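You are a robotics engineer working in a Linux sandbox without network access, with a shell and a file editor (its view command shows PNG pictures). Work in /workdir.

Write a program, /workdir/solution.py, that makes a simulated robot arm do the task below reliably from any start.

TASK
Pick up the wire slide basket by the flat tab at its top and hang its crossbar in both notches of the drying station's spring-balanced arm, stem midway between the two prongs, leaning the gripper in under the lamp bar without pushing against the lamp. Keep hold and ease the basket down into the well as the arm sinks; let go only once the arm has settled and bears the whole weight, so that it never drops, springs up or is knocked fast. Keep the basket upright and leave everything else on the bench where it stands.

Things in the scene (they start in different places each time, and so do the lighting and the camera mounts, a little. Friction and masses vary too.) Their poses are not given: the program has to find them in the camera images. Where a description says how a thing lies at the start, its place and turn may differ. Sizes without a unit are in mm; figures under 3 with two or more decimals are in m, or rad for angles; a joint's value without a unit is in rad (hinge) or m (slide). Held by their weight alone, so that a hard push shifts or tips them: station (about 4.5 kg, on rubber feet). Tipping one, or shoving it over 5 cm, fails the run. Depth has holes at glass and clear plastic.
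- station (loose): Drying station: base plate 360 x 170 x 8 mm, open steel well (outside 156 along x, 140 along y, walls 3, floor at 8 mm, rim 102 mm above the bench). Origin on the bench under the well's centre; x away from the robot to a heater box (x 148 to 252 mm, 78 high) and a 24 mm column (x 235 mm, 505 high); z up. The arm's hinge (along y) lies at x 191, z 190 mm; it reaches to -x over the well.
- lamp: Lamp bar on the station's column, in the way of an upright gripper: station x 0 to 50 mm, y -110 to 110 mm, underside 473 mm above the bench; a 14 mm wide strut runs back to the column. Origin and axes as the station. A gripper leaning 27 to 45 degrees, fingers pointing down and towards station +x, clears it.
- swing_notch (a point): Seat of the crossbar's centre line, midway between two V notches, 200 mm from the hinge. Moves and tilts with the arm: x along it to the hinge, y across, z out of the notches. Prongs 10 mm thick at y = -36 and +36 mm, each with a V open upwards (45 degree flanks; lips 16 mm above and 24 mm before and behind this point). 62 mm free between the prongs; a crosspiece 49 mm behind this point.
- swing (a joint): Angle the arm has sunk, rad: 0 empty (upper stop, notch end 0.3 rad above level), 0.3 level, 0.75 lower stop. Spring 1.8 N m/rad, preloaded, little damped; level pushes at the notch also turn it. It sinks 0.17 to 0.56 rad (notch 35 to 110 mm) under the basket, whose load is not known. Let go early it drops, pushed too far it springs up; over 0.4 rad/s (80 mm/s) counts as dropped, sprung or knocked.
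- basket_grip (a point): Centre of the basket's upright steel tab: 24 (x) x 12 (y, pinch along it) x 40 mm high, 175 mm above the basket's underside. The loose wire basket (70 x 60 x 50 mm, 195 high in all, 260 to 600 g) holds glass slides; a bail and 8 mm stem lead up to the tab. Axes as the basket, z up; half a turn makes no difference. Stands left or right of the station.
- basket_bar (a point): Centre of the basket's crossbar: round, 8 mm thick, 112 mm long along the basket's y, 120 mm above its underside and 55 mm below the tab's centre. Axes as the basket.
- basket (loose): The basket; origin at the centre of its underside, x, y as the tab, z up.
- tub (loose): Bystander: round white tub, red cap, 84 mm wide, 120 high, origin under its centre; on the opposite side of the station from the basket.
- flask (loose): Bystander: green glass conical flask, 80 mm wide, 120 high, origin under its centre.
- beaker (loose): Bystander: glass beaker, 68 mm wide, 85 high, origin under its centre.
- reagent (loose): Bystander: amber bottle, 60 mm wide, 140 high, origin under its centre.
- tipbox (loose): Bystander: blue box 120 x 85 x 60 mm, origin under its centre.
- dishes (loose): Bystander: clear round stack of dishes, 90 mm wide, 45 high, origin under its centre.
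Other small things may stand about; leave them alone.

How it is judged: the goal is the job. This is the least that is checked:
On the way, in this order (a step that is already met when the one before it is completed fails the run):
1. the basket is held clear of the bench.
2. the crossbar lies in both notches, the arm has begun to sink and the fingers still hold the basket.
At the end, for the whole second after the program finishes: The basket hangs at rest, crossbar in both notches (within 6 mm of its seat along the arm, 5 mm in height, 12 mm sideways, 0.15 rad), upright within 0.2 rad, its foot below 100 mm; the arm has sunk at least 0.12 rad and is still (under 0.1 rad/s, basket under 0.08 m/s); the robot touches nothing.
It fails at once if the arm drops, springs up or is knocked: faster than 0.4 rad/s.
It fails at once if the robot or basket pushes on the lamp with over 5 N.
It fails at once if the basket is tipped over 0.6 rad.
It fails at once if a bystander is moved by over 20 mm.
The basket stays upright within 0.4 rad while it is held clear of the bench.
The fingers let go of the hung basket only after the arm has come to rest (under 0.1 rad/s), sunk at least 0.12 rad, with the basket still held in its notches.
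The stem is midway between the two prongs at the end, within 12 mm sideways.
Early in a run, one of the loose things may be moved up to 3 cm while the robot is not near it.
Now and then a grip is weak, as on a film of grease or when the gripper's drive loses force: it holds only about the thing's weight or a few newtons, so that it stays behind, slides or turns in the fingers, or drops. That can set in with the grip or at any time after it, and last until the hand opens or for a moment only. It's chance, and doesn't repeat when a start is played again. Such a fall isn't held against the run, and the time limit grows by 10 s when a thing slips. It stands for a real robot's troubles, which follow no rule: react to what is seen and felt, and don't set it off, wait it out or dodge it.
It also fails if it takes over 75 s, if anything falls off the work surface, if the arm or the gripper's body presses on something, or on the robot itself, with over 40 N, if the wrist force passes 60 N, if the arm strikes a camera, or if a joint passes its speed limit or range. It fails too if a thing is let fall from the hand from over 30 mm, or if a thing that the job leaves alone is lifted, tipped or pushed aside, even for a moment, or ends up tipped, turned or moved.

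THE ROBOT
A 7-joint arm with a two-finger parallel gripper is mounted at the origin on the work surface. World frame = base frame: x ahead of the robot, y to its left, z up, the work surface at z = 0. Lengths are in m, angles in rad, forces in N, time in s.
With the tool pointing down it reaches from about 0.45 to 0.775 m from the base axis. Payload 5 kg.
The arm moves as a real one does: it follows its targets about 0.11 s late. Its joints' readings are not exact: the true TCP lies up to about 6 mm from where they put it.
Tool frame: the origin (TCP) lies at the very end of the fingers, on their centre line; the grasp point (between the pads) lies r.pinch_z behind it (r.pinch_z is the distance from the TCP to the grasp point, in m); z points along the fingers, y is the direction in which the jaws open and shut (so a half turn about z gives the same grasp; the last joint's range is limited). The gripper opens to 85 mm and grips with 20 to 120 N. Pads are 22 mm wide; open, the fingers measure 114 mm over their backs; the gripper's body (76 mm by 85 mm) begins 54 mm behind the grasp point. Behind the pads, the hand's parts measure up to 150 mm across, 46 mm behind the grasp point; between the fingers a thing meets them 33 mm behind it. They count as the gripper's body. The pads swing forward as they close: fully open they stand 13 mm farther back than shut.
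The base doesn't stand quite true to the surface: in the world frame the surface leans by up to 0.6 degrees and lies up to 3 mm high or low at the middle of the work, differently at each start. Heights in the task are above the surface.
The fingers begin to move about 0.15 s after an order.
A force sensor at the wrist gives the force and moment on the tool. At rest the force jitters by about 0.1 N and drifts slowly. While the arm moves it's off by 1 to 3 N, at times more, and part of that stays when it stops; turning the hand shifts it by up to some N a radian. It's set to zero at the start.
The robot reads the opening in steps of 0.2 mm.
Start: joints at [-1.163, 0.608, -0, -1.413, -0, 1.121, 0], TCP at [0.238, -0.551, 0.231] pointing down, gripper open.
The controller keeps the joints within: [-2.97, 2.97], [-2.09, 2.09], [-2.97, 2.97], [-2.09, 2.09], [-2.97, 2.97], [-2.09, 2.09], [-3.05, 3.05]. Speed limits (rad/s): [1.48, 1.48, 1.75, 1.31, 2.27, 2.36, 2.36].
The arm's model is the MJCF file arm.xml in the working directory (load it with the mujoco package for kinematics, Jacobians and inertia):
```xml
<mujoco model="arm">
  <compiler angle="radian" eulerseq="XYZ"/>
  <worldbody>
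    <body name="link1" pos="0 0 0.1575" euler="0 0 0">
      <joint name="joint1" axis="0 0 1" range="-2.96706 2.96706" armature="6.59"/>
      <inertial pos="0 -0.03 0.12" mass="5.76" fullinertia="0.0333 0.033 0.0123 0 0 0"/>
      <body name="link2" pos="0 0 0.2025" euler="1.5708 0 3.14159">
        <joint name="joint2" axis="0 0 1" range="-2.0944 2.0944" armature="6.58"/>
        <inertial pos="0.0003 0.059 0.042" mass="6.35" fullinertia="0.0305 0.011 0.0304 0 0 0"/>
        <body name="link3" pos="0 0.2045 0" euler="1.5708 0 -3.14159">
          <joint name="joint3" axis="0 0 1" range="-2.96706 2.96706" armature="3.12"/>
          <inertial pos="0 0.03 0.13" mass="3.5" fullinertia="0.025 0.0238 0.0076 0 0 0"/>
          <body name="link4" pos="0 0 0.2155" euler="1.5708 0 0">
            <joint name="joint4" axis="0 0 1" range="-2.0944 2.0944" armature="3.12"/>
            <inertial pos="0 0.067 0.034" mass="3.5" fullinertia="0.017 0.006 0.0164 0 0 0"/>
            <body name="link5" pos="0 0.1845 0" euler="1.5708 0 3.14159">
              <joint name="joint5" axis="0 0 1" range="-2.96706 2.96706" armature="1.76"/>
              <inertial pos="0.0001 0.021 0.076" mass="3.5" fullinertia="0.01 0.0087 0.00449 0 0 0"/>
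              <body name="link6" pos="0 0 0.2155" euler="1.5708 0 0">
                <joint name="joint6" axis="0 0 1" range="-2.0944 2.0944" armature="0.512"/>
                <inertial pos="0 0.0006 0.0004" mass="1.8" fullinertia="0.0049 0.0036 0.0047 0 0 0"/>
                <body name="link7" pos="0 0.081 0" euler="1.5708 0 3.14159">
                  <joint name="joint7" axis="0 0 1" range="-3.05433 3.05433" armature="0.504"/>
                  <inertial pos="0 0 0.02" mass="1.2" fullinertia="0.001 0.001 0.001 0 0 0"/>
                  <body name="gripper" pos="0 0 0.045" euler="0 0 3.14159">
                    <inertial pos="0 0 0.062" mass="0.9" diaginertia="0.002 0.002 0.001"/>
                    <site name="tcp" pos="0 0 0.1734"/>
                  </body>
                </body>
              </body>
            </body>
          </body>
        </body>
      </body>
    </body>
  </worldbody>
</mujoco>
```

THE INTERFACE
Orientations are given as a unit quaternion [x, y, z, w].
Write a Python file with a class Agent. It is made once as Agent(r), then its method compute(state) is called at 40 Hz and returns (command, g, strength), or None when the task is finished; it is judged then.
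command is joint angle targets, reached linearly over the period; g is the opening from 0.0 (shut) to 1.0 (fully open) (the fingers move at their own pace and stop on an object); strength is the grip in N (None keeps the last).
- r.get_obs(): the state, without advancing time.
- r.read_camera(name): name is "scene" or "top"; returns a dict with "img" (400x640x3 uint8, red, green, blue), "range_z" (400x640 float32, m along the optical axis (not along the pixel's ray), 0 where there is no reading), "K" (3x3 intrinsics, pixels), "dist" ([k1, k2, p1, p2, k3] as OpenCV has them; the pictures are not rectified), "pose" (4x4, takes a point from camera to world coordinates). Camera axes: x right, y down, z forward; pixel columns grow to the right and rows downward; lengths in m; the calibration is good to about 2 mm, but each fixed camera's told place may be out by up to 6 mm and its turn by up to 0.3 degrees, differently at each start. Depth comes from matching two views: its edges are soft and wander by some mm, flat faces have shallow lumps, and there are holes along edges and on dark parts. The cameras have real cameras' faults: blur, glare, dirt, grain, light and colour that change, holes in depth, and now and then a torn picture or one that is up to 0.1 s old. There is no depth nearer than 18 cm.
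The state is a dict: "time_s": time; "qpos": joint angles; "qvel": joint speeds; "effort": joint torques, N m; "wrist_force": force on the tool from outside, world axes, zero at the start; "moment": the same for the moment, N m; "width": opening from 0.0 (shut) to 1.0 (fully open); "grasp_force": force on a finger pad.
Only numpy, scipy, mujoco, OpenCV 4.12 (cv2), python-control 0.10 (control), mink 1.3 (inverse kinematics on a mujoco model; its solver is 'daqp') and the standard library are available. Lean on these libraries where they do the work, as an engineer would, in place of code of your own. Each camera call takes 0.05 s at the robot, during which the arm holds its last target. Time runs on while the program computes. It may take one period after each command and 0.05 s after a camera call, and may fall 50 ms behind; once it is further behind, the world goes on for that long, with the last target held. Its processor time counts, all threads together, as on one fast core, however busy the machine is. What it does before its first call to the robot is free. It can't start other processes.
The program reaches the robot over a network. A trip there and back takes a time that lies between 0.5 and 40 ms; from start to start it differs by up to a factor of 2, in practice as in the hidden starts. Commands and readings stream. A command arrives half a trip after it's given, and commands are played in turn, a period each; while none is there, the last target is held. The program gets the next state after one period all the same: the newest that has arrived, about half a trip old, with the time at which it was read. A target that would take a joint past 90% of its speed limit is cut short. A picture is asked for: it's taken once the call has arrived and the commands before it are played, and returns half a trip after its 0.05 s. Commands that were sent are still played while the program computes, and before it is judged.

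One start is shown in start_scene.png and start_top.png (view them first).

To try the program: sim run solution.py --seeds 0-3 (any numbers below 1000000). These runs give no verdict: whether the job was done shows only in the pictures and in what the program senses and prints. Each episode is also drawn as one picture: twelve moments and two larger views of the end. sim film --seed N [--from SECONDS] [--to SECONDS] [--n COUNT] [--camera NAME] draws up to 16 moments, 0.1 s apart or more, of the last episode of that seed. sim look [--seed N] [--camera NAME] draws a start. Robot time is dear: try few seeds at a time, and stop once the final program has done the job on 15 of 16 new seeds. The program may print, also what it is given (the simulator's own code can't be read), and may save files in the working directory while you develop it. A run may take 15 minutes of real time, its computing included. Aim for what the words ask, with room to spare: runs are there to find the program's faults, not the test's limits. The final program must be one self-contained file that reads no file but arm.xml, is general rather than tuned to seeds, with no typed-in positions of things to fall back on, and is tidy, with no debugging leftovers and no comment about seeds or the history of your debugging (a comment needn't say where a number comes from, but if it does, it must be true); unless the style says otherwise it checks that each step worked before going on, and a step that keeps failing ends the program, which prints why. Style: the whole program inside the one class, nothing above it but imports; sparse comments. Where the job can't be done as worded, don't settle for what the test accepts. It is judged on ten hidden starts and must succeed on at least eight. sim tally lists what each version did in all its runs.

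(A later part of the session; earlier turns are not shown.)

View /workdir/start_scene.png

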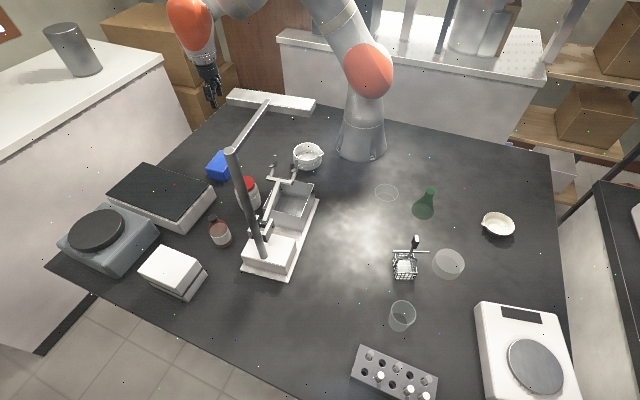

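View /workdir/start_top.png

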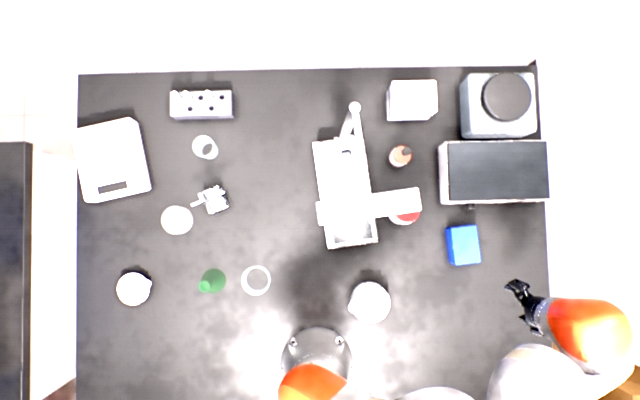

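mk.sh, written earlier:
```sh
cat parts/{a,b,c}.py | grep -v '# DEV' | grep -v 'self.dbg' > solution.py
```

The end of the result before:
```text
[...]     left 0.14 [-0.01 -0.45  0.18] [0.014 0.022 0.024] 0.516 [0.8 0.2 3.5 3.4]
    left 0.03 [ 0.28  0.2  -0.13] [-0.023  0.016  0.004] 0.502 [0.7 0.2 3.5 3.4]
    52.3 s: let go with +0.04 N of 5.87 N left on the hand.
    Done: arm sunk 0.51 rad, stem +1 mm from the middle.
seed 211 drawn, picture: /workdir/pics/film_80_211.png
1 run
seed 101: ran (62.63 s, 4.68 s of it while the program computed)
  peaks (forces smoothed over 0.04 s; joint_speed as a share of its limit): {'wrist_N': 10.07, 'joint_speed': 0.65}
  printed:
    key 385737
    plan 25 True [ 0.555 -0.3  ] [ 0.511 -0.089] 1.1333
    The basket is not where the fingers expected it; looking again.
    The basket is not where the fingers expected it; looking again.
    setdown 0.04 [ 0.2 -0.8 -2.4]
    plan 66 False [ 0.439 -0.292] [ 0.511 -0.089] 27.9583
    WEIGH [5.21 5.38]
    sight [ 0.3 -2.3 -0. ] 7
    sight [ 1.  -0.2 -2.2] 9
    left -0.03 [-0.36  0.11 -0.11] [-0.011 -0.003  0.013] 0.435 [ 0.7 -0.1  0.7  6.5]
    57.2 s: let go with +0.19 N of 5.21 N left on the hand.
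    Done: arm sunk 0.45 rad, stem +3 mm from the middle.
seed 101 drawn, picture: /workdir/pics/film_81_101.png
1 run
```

```bash
cd /workdir && python aud.py 708834 385737; bash mk.sh; grep -n "DEV\|dbg\|pickle" solution.py; awk 'length>120' solution.py; wc -l solution.py; md5sum solution.py; python -m pyflakes solution.py 2>&1 | head; sim run solution.py --seeds 300-307 2>&1
```

```text
708834 min clear wrist/-z/+z/model [46.6 29.5 55.4 22.2] at 28.6 weigh/feel/wait link force when near 3.8
385737 min clear wrist/-z/+z/model [ 62.2 126.7  60.3  29.9] at 45.1 hang/enter/carry link force when near 3.0
986 solution.py
3c2ed50bfb024f33d07b6c83906a1a27  solution.py
seed 300: ran (36.32 s, 2.27 s of it while the program computed)
  peaks (forces smoothed over 0.04 s; joint_speed as a share of its limit): {'wrist_N': 4.43, 'joint_speed': 0.53}
  printed:
    31.0 s: let go with +0.07 N of 3.04 N left on the hand.
    Done: arm sunk 0.22 rad, stem -0 mm from the middle.
seed 301: ran (42.58 s, 2.88 s of it while the program computed)
  peaks (forces smoothed over 0.04 s; joint_speed as a share of its limit): {'wrist_N': 4.89, 'joint_speed': 0.57}
  printed:
    The basket is not where the fingers expected it; looking again.
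    37.2 s: let go with +0.04 N of 3.49 N left on the hand.
    Done: arm sunk 0.28 rad, stem +2 mm from the middle.
seed 302: ran (62.69 s, 4.78 s of it while the program computed)
  peaks (forces smoothed over 0.04 s; joint_speed as a share of its limit): {'wrist_N': 7.83, 'joint_speed': 0.65}
  printed:
    The basket is not where the fingers expected it; looking again.
    57.3 s: let go with -0.06 N of 4.87 N left on the hand.
    Done: arm sunk 0.44 rad, stem -1 mm from the middle.
seed 303: ran (38.68 s, 2.17 s of it while the program computed)
  peaks (forces smoothed over 0.04 s; joint_speed as a share of its limit): {'wrist_N': 5.25, 'joint_speed': 0.44}
  printed:
    33.3 s: let go with +0.02 N of 3.81 N left on the hand.
    Done: arm sunk 0.31 rad, stem -1 mm from the middle.
seed 304: ran (55.27 s, 2.99 s of it while the program computed)
  peaks (forces smoothed over 0.04 s; joint_speed as a share of its limit): {'wrist_N': 8.85, 'joint_speed': 0.65}
  printed:
    50.0 s: let go with -0.02 N of 3.07 N left on the hand.
    Done: arm sunk 0.22 rad, stem -0 mm from the middle.
seed 305: ran (61.31 s, 3.74 s of it while the program computed)
  peaks (forces smoothed over 0.04 s; joint_speed as a share of its limit): {'wrist_N': 7.31, 'joint_speed': 0.65}
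  printed:
    The basket is not where the fingers expected it; looking again.
    56.0 s: let go with -0.03 N of 3.15 N left on the hand.
    Done: arm sunk 0.23 rad, stem +1 mm from the middle.
seed 306: ran (41.37 s, 2.59 s of it while the program computed)
  peaks (forces smoothed over 0.04 s; joint_speed as a share of its limit): {'wrist_N': 4.95, 'joint_speed': 0.65}
  printed:
    The basket is not where the fingers expected it; looking again.
    36.0 s: let go with +0.04 N of 3.54 N left on the hand.
    Done: arm sunk 0.29 rad, stem -0 mm from the middle.
seed 307: ran (44.07 s, 3.16 s of it while the program computed)
  peaks (forces smoothed over 0.04 s; joint_speed as a share of its limit): {'wrist_N': 7.35, 'joint_speed': 0.65}
  printed:
    The basket is not where the fingers expected it; looking again.
    38.6 s: let go with -0.03 N of 5.74 N left on the hand.
    Done: arm sunk 0.48 rad, stem -0 mm from the middle.
seed 300 drawn, picture: /workdir/pics/film_89_300.png
seed 301 drawn, picture: /workdir/pics/film_89_301.png
seed 302 drawn, picture: /workdir/pics/film_89_302.png
seed 303 drawn, picture: /workdir/pics/film_89_303.png
seed 304 drawn, picture: /workdir/pics/film_89_304.png
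seed 305 drawn, picture: /workdir/pics/film_89_305.png
seed 306 drawn, picture: /workdir/pics/film_89_306.png
seed 307 drawn, picture: /workdir/pics/film_89_307.png
8 run
```

```bash
cd /workdir && cat > mont.py <<'E'
import cv2,sys,numpy as np
ims=[cv2.imread(f) for f in sys.argv[2:]]
rows=[]
for f,im in zip(sys.argv[2:],ims):
    first=cv2.resize(im[:225,:300],(400,300)); last=cv2.resize(im[675:],(800,300))
    r=np.hstack([first,last]); cv2.putText(r,f[-7:-4],(5,290),0,0.9,(0,255,255),2); rows.append(r)
cv2.imwrite(sys.argv[1],np.vstack(rows))
E
python mont.py m1.png pics/film_89_30[0-3].png; python mont.py m2.png pics/film_89_30[4-7].png; cat parts/log.py; sim tally
```

View /workdir/m1.png

View /workdir/m2.png

```text

_Base=Agent
class Agent(_Base):
    tag=''
    def __init__(s,r):
        super().__init__(r); s.log=[]; s.key='%d'%(abs(s.q[2])*1e12%1e6); print('key',s.key)
    def compute(s,st):
        import pickle,traceback
        try: out=super().compute(st)
        except Exception: print(traceback.format_exc()); out=None
        fr=s.steps; names=[]
        while fr is not None and getattr(fr,'gi_frame',None): names.append(fr.gi_code.co_name); fr=fr.gi_yieldfrom
        keep=s.config.q
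        s.log.append(dict(st,tag=s.tag or '/'.join([n for n in names[2:5] if n not in('tick','play','move')]),q=s.q.copy(),open=s.opening,hand=s.hand_at(st['qpos']),station=s.station if s.station is not None else np.eye(4)))
        if out is None: pickle.dump(s.log,open('/workdir/data/log%s.pkl'%s.key,'wb'))
        return out
versions 1-9: 33 runs
version 10, dev.py: 2 runs, on seeds 2-3; peak wrist force 7 N, highest fall 0 mm, largest shift of a thing to be left alone 0 mm
version 11, dev.py: 6 runs, on seeds 4,6,11,13-15; peak wrist force 42 N, highest fall 0 mm, largest shift of a thing to be left alone 0 mm
version 12, dev.py: 3 runs, on seeds 2-3,11; peak wrist force 16 N, highest fall 0 mm, largest shift of a thing to be left alone 0 mm
version 13, dev.py: 2 runs, on seeds 2,15; peak wrist force 14 N, highest fall 0 mm, largest shift of a thing to be left alone 0 mm
version 14, dev.py: 4 runs, on seeds 0-1,3,5; peak wrist force 10 N, highest fall 129 mm, largest shift of a thing to be left alone 0 mm
version 15, solution.py: 8 runs, on seeds 100-107; peak wrist force 14 N, highest fall 9 mm, largest shift of a thing to be left alone 0 mm
version 16, dev.py: 3 runs, on seeds 10,12,101; peak wrist force 14 N, highest fall 0 mm, largest shift of a thing to be left alone 0 mm
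version 17, solution.py: 16 runs, on seeds 200-215; peak wrist force 13 N, highest fall 0 mm, largest shift of a thing to be left alone 0 mm
version 18, dev.py: 1 runs, on seeds 211; peak wrist force 8 N, highest fall 0 mm, largest shift of a thing to be left alone 0 mm
version 19, dev.py: 1 runs, on seeds 211; peak wrist force 10 N, highest fall 0 mm, largest shift of a thing to be left alone 0 mm
version 20, dev.py: 2 runs, on seeds 101,211; peak wrist force 10 N, highest fall 0 mm, largest shift of a thing to be left alone 0 mm
version 21, solution.py as it stands: 8 runs, on seeds 300-307; peak wrist force 9 N, highest fall 0 mm, largest shift of a thing to be left alone 0 mm
```

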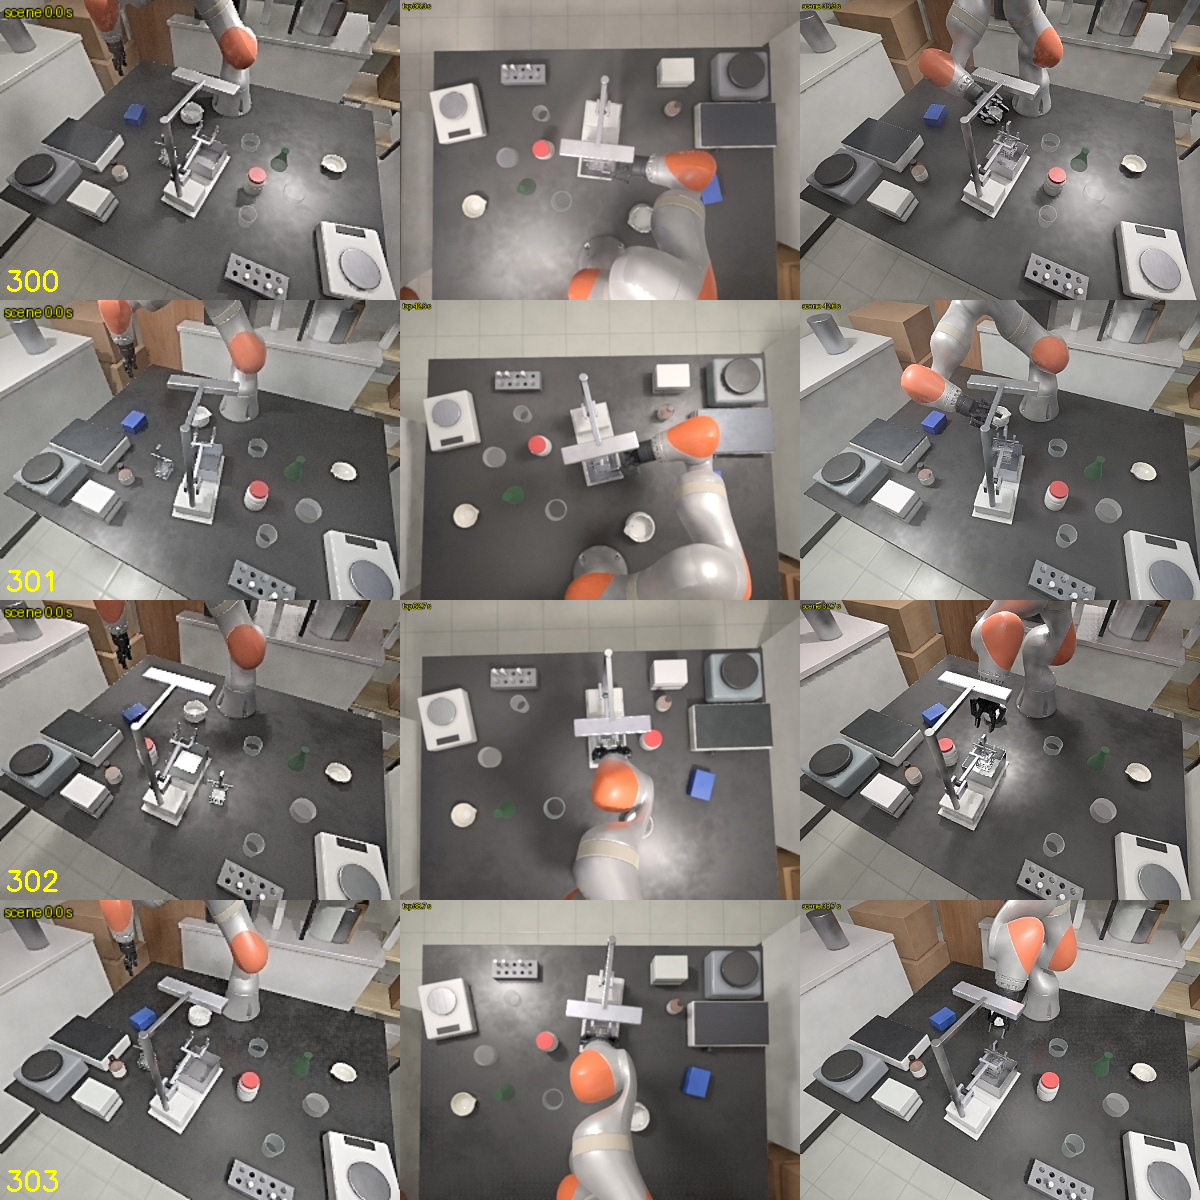

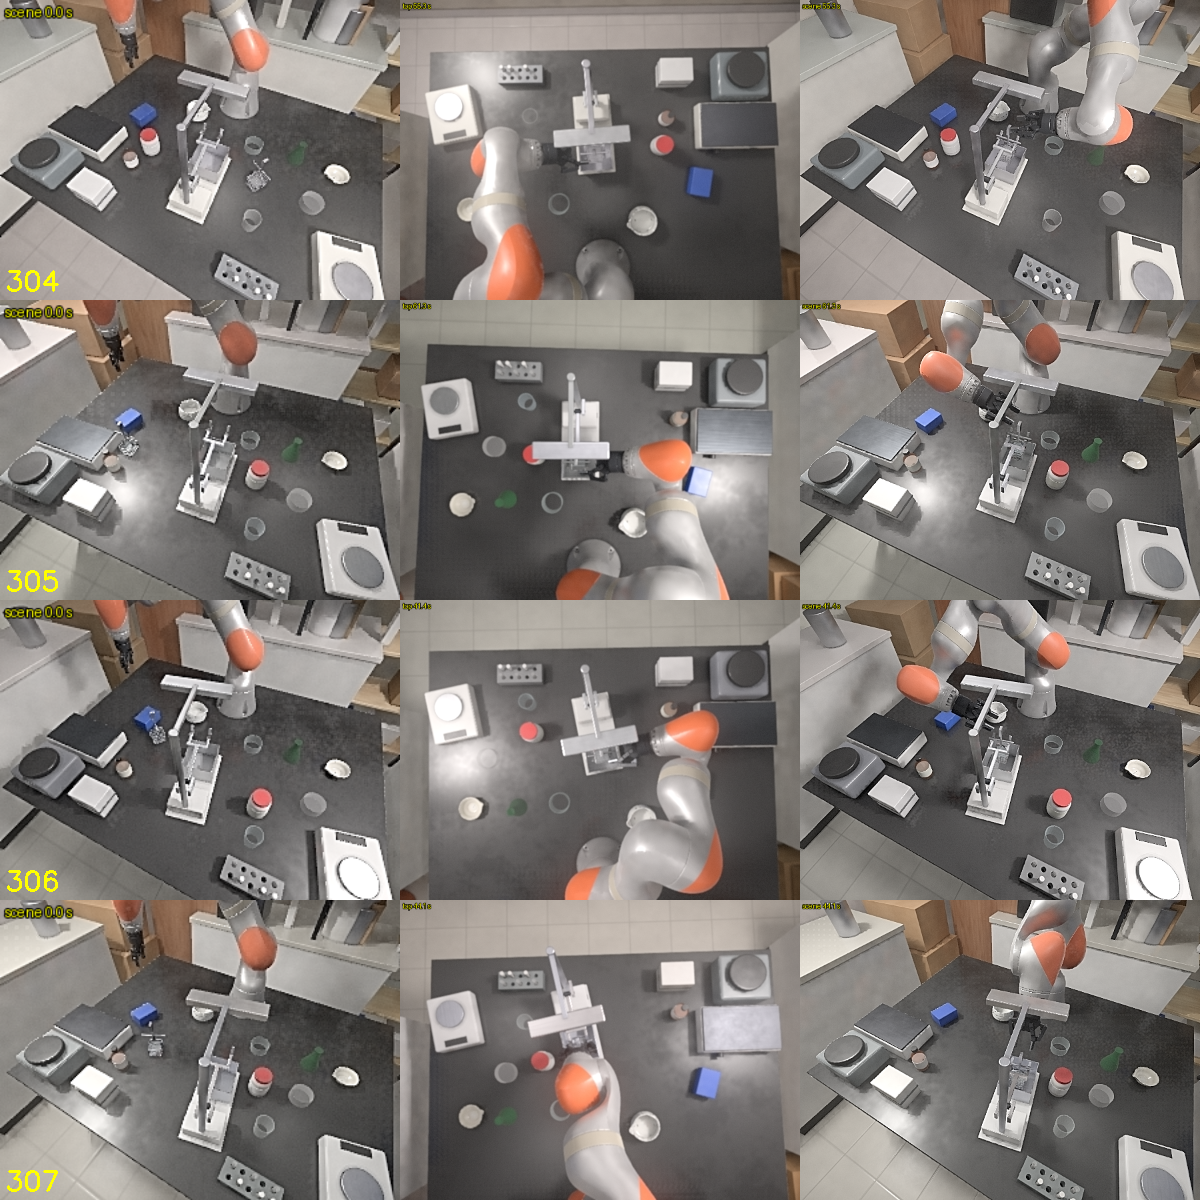

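```bash
cd /workdir && sim run solution.py --seeds 308-315 2>&1
```

```bash
cd /workdir && cat parts/{a,b,c,log}.py | sed 's/^\( *\)confirmed = doubted is not None\(.*\)$/&\n\1print("relook", self.state["time_s"], None if seen is None else ((seen - basket)[:3, 3] * 1000).round(1))/' > dev.py && sim run dev.py --seeds 302,306 2>&1
```

```text
seed 308: ran (39.74 s, 1.96 s of it while the program computed)
  peaks (forces smoothed over 0.04 s; joint_speed as a share of its limit): {'wrist_N': 6.28, 'joint_speed': 0.65}
  printed:
    34.5 s: let go with +0.05 N of 4.79 N left on the hand.
    Done: arm sunk 0.42 rad, stem +2 mm from the middle.
seed 309: ran (43.43 s, 1.99 s of it while the program computed)
  peaks (forces smoothed over 0.04 s; joint_speed as a share of its limit): {'wrist_N': 6.88, 'joint_speed': 0.65}
  printed:
    38.0 s: let go with +0.07 N of 5.30 N left on the hand.
    Done: arm sunk 0.46 rad, stem +0 mm from the middle.
seed 310: ran (39.99 s, 1.97 s of it while the program computed)
  peaks (forces smoothed over 0.04 s; joint_speed as a share of its limit): {'wrist_N': 5.72, 'joint_speed': 0.65}
  printed:
    34.6 s: let go with -0.02 N of 4.25 N left on the hand.
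    Done: arm sunk 0.35 rad, stem +0 mm from the middle.
seed 311: ran (59.75 s, 3.43 s of it while the program computed)
  peaks (forces smoothed over 0.04 s; joint_speed as a share of its limit): {'wrist_N': 11.24, 'joint_speed': 0.65}
  printed:
    54.5 s: let go with -0.08 N of 5.22 N left on the hand.
    Done: arm sunk 0.46 rad, stem -2 mm from the middle.
seed 312: ran (37.53 s, 1.98 s of it while the program computed)
  peaks (forces smoothed over 0.04 s; joint_speed as a share of its limit): {'wrist_N': 4.42, 'joint_speed': 0.48}
  printed:
    32.3 s: let go with +0.02 N of 3.05 N left on the hand.
    Done: arm sunk 0.23 rad, stem -3 mm from the middle.
seed 313: ran (43.77 s, 2.57 s of it while the program computed)
  peaks (forces smoothed over 0.04 s; joint_speed as a share of its limit): {'wrist_N': 5.94, 'joint_speed': 0.65}
  printed:
    The basket is not where the fingers expected it; looking again.
    38.3 s: let go with -0.01 N of 4.45 N left on the hand.
    Done: arm sunk 0.38 rad, stem +0 mm from the middle.
seed 314: ran (55.88 s, 3.24 s of it while the program computed)
  peaks (forces smoothed over 0.04 s; joint_speed as a share of its limit): {'wrist_N': 16.43, 'joint_speed': 0.65}
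  printed:
    50.4 s: let go with -0.04 N of 3.18 N left on the hand.
    Done: arm sunk 0.24 rad, stem -1 mm from the middle.
seed 315: ran (41.56 s, 1.92 s of it while the program computed)
  peaks (forces smoothed over 0.04 s; joint_speed as a share of its limit): {'wrist_N': 7.17, 'joint_speed': 0.65}
  printed:
    36.1 s: let go with -0.04 N of 5.61 N left on the hand.
    Done: arm sunk 0.50 rad, stem -1 mm from the middle.
seed 308 drawn, picture: /workdir/pics/film_97_308.png
seed 309 drawn, picture: /workdir/pics/film_97_309.png
seed 310 drawn, picture: /workdir/pics/film_97_310.png
seed 311 drawn, picture: /workdir/pics/film_97_311.png
seed 312 drawn, picture: /workdir/pics/film_97_312.png
seed 313 drawn, picture: /workdir/pics/film_97_313.png
seed 314 drawn, picture: /workdir/pics/film_97_314.png
seed 315 drawn, picture: /workdir/pics/film_97_315.png
8 run
```

```text
seed 302: ran (59.1 s, 3.96 s of it while the program computed)
  peaks (forces smoothed over 0.04 s; joint_speed as a share of its limit): {'wrist_N': 6.82, 'joint_speed': 0.65}
  printed:
    key 944313
    plan 25 True [0.61  0.138] [ 0.533 -0.049] 1.2333
    relook 8.85 [-3.5 -7.5 -0. ]
    The basket is not where the fingers expected it; looking again.
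    relook 13.2917 [-3.5 -3.3 -0. ]
    setdown 0.04 [ 1.7 -0.9 -6. ]
    plan 26 False [0.593 0.149] [ 0.554 -0.051] 22.4833
    relook 27.9417 [ 1.9  0.8 -0. ]
    WEIGH [4.88 5.04]
    sight [ 1.2 -0.5 -0. ] 9
    sight [ 1.1  0.  -0.3] 8
    left -0.02 [-0.06 -0.36 -0.17] [-0.017 -0.012  0.016] 0.437 [ 3.3 -0.2  1.2 10.9]
    53.6 s: let go with -0.07 N of 4.88 N left on the hand.
    Done: arm sunk 0.44 rad, stem -1 mm from the middle.
seed 306: ran (42.54 s, 2.52 s of it while the program computed)
  peaks (forces smoothed over 0.04 s; joint_speed as a share of its limit): {'wrist_N': 4.95, 'joint_speed': 0.65}
  printed:
    key 888162
    plan 66 False [ 0.44 -0.29] [ 0.509 -0.001] 1.0833
    relook 6.275 [  8.5 -17.7  -0. ]
    The basket is not where the fingers expected it; looking again.
    relook 10.8833 [-0.6 -0.3 -0. ]
    WEIGH [3.54 3.8 ]
    sight [ 0.5  2.3 -0. ] 11
    sight [-0.6 -2.6 -1.8] 9
    left -0.2 [ 1.27 -0.19 -0.31] [0.025 0.035 0.014] 0.273 [ 0.1 -0.1  0.7 -1.4]
    left 0.05 [ 0.08  0.   -0.1 ] [0.007 0.016 0.007] 0.292 [ 0.2 -0.1  0.7 -1.4]
    37.2 s: let go with -0.03 N of 3.54 N left on the hand.
    Done: arm sunk 0.29 rad, stem -2 mm from the middle.
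seed 302 drawn, picture: /workdir/pics/film_99_302.png
seed 306 drawn, picture: /workdir/pics/film_99_306.png
2 run
```

```bash
cd /workdir && python mont.py m1.png pics/film_97_30[89].png pics/film_97_31[01].png; python mont.py m2.png pics/film_97_31[2-5].png; python aud.py 944313 888162; sim tally | tail -3; md5sum solution.py; head -12 solution.py; grep -n "#" solution.py
```

View /workdir/m1.png

View /workdir/m2.png

View /workdir/pics/film_97_314.png

```text
944313 min clear wrist/-z/+z/model [49.1 46.  47.8 24.8] at 33.8 hang/carry link force when near 1.1
888162 min clear wrist/-z/+z/model [ 66.6 126.6  66.1  31.4] at 23.8 hang/enter/carry link force when near 2.4
version 20, dev.py: 2 runs, on seeds 101,211; peak wrist force 10 N, highest fall 0 mm, largest shift of a thing to be left alone 0 mm
version 21, solution.py as it stands: 16 runs, on seeds 300-315; peak wrist force 16 N, highest fall 0 mm, largest shift of a thing to be left alone 0 mm
version 22, dev.py: 2 runs, on seeds 302,306; peak wrist force 7 N, highest fall 0 mm, largest shift of a thing to be left alone 0 mm
3c2ed50bfb024f33d07b6c83906a1a27  solution.py
from itertools import islice

import cv2
import mink
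import mujoco
import numpy as np
from scipy.optimize import least_squares
from scipy.spatial import cKDTree
from scipy.spatial.transform import Rotation, Slerp


class Agent:
32:    # Station frame, (low corner, high corner): lamp, strut, column, heater, four well walls.
39:    BERTHS = (0.026, 0.014)  # arm to station: wanted, and accepted if nothing else will do
41:    LAST_REGRIP = 38.0  # s; later than this there is no time to start afresh
42:    SENSOR, WRIST = 0.2184, 0.2994  # behind the TCP
43:    SHOULDER, REACH = (0, 0, 0.36), (0.4125, 0.808)  # the wrist's distance, elbow folded and stretched
44:    # A reading: wrist force, wrist moment, upward force on the hand by the joint torques.
59:        self.G = None  # the tool's pose in the basket's frame
60:        self.home = None  # where on the bench the basket belongs
61:        self.way_back = []  # (basket poses, speed) legs that lead back there
62:        self.angle = self.give = None  # set while the basket rides on the arm
75:    # ---- geometry ----
96:    # ---- perception ----
277:            # Thin parts blend with what lies behind them and read too deep.
286:    # ---- kinematics ----
348:    # ---- planning ----
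471:                # The spot must still serve if the basket lands a little off it.
533:    # ---- motion and touch ----
556:                # The targets run ahead of the arm: draw them back to where it is.
629:        softness = 2.1e-5 if self.tab_width() < 0.018 else 3.0e-5  # m/s of opening per N
641:    # ---- the job ----
674:                # If a fresh search finds it and it vanishes again, the hand is in the cameras' way.
713:        # Across the jaws the offset is only the error between arm and cameras.
723:        # The bench is stiff: how far the basket hangs below the hand has to be seen or felt for.
876:        # Sighted obliquely, x and z trade off; the arm's arc settles which is which.
```

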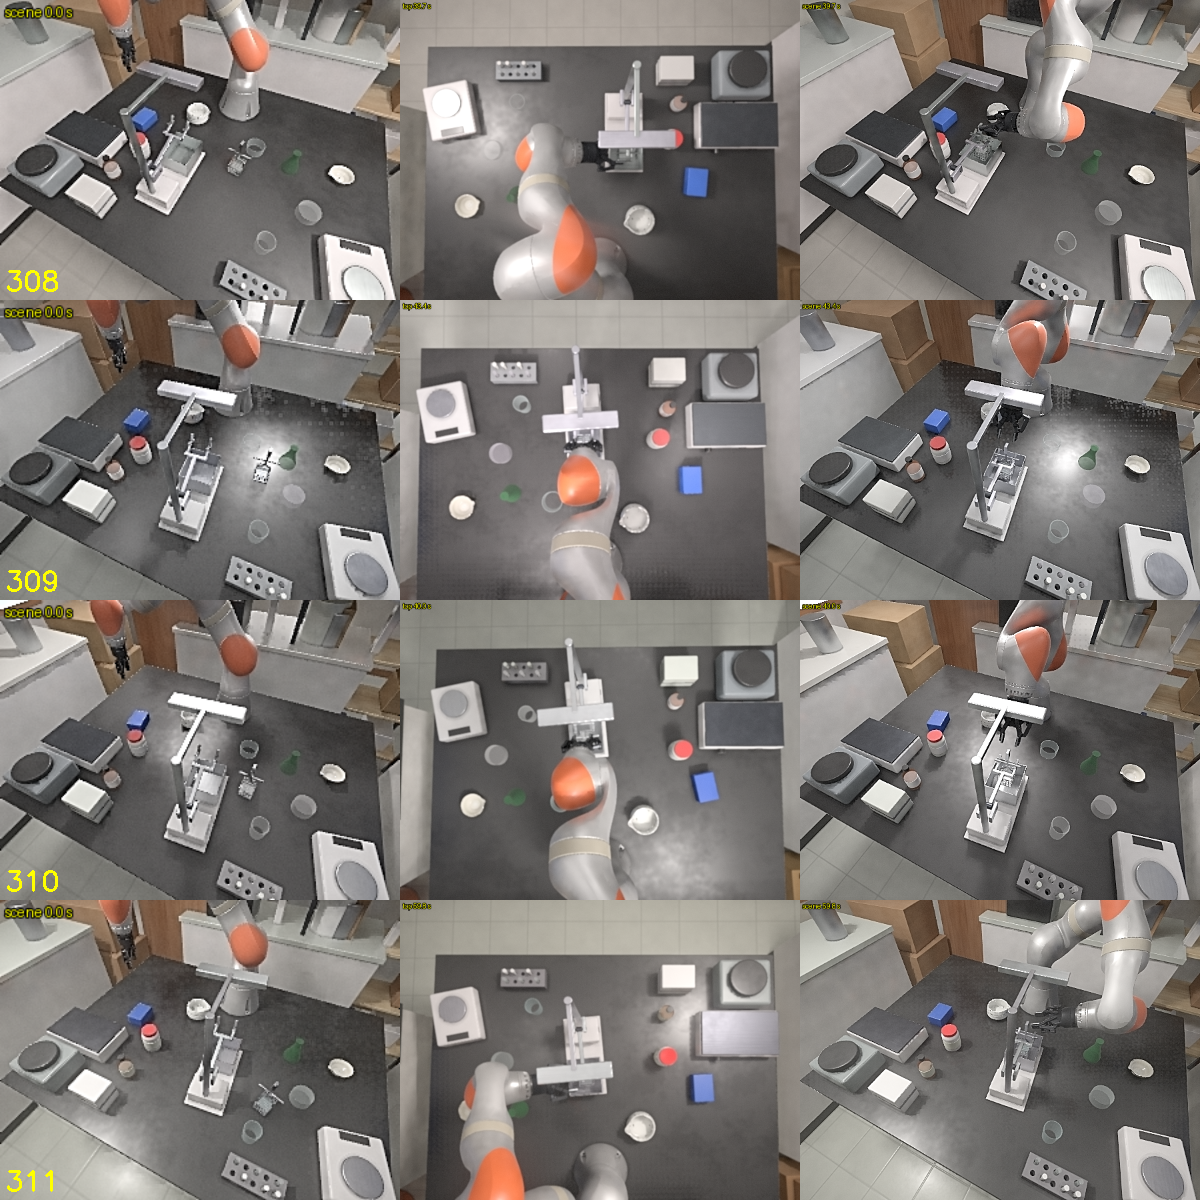

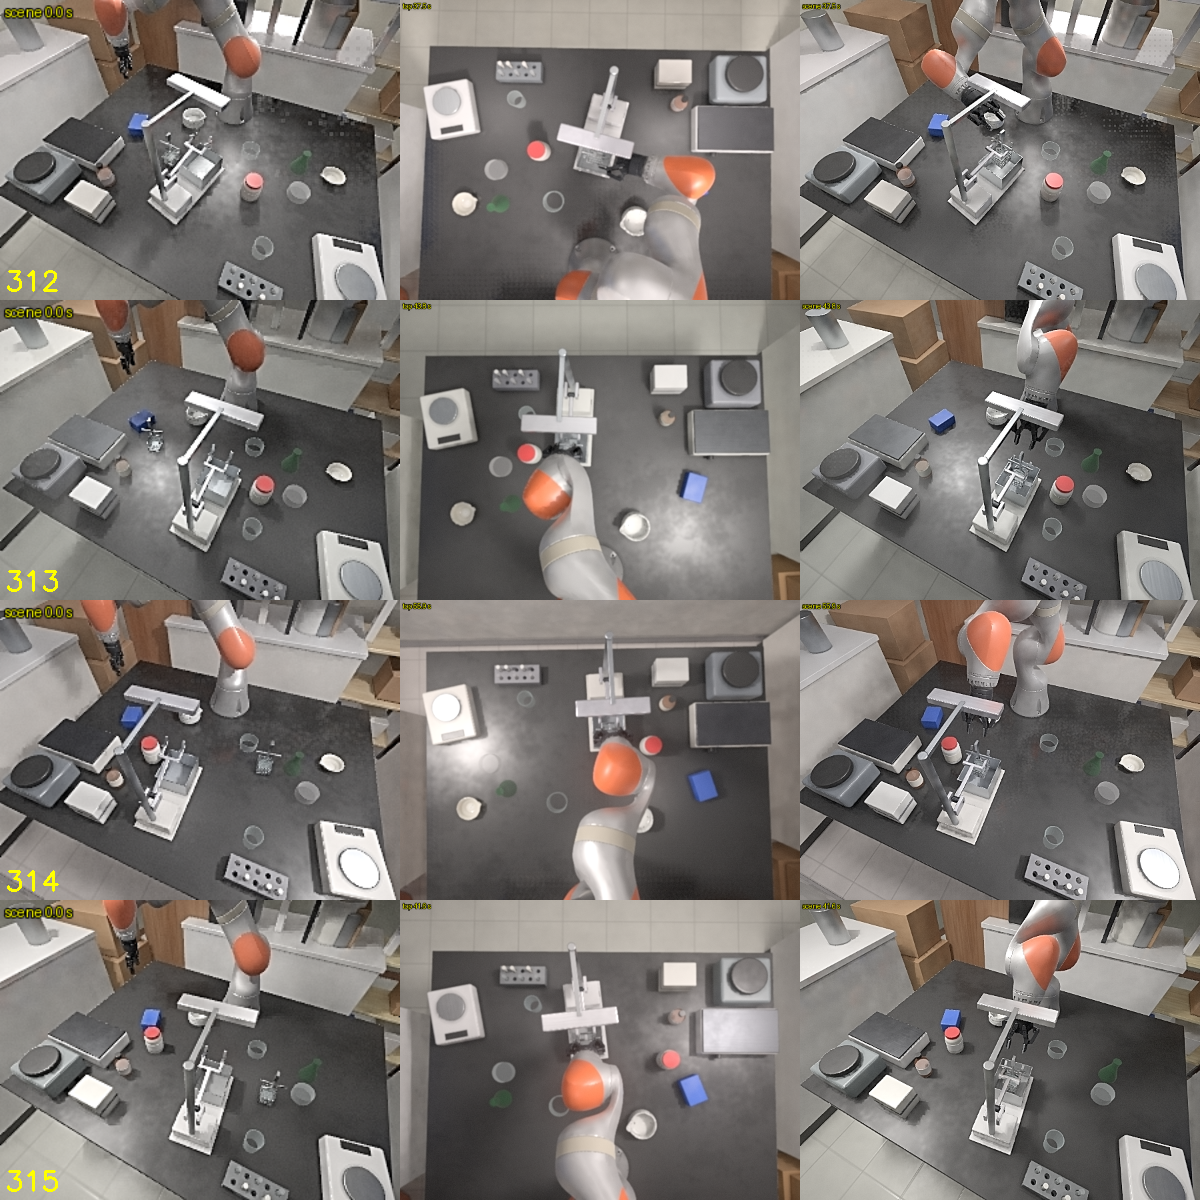

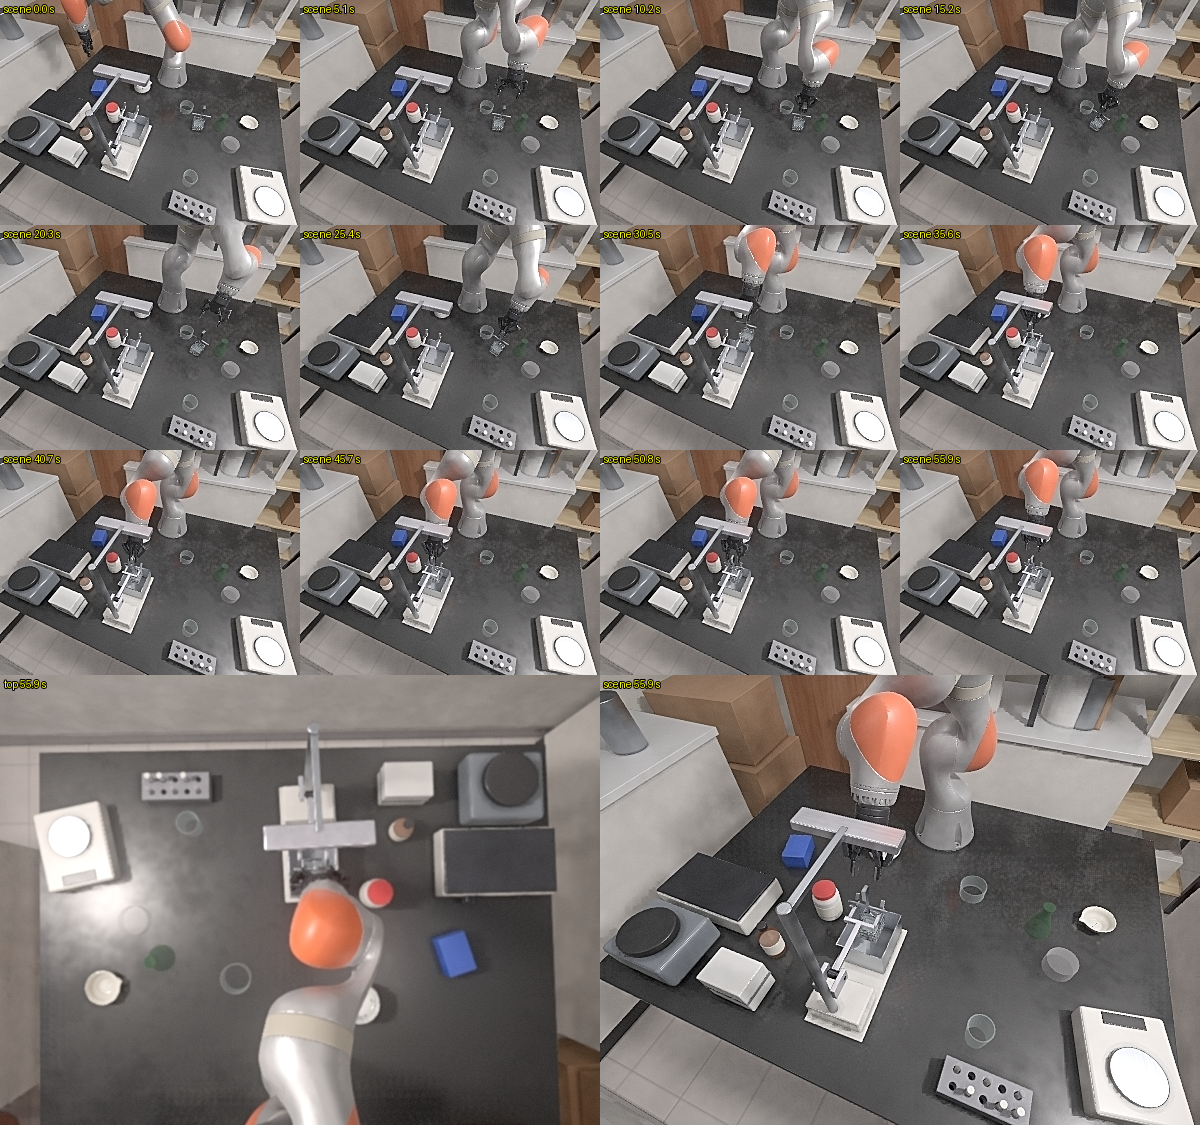

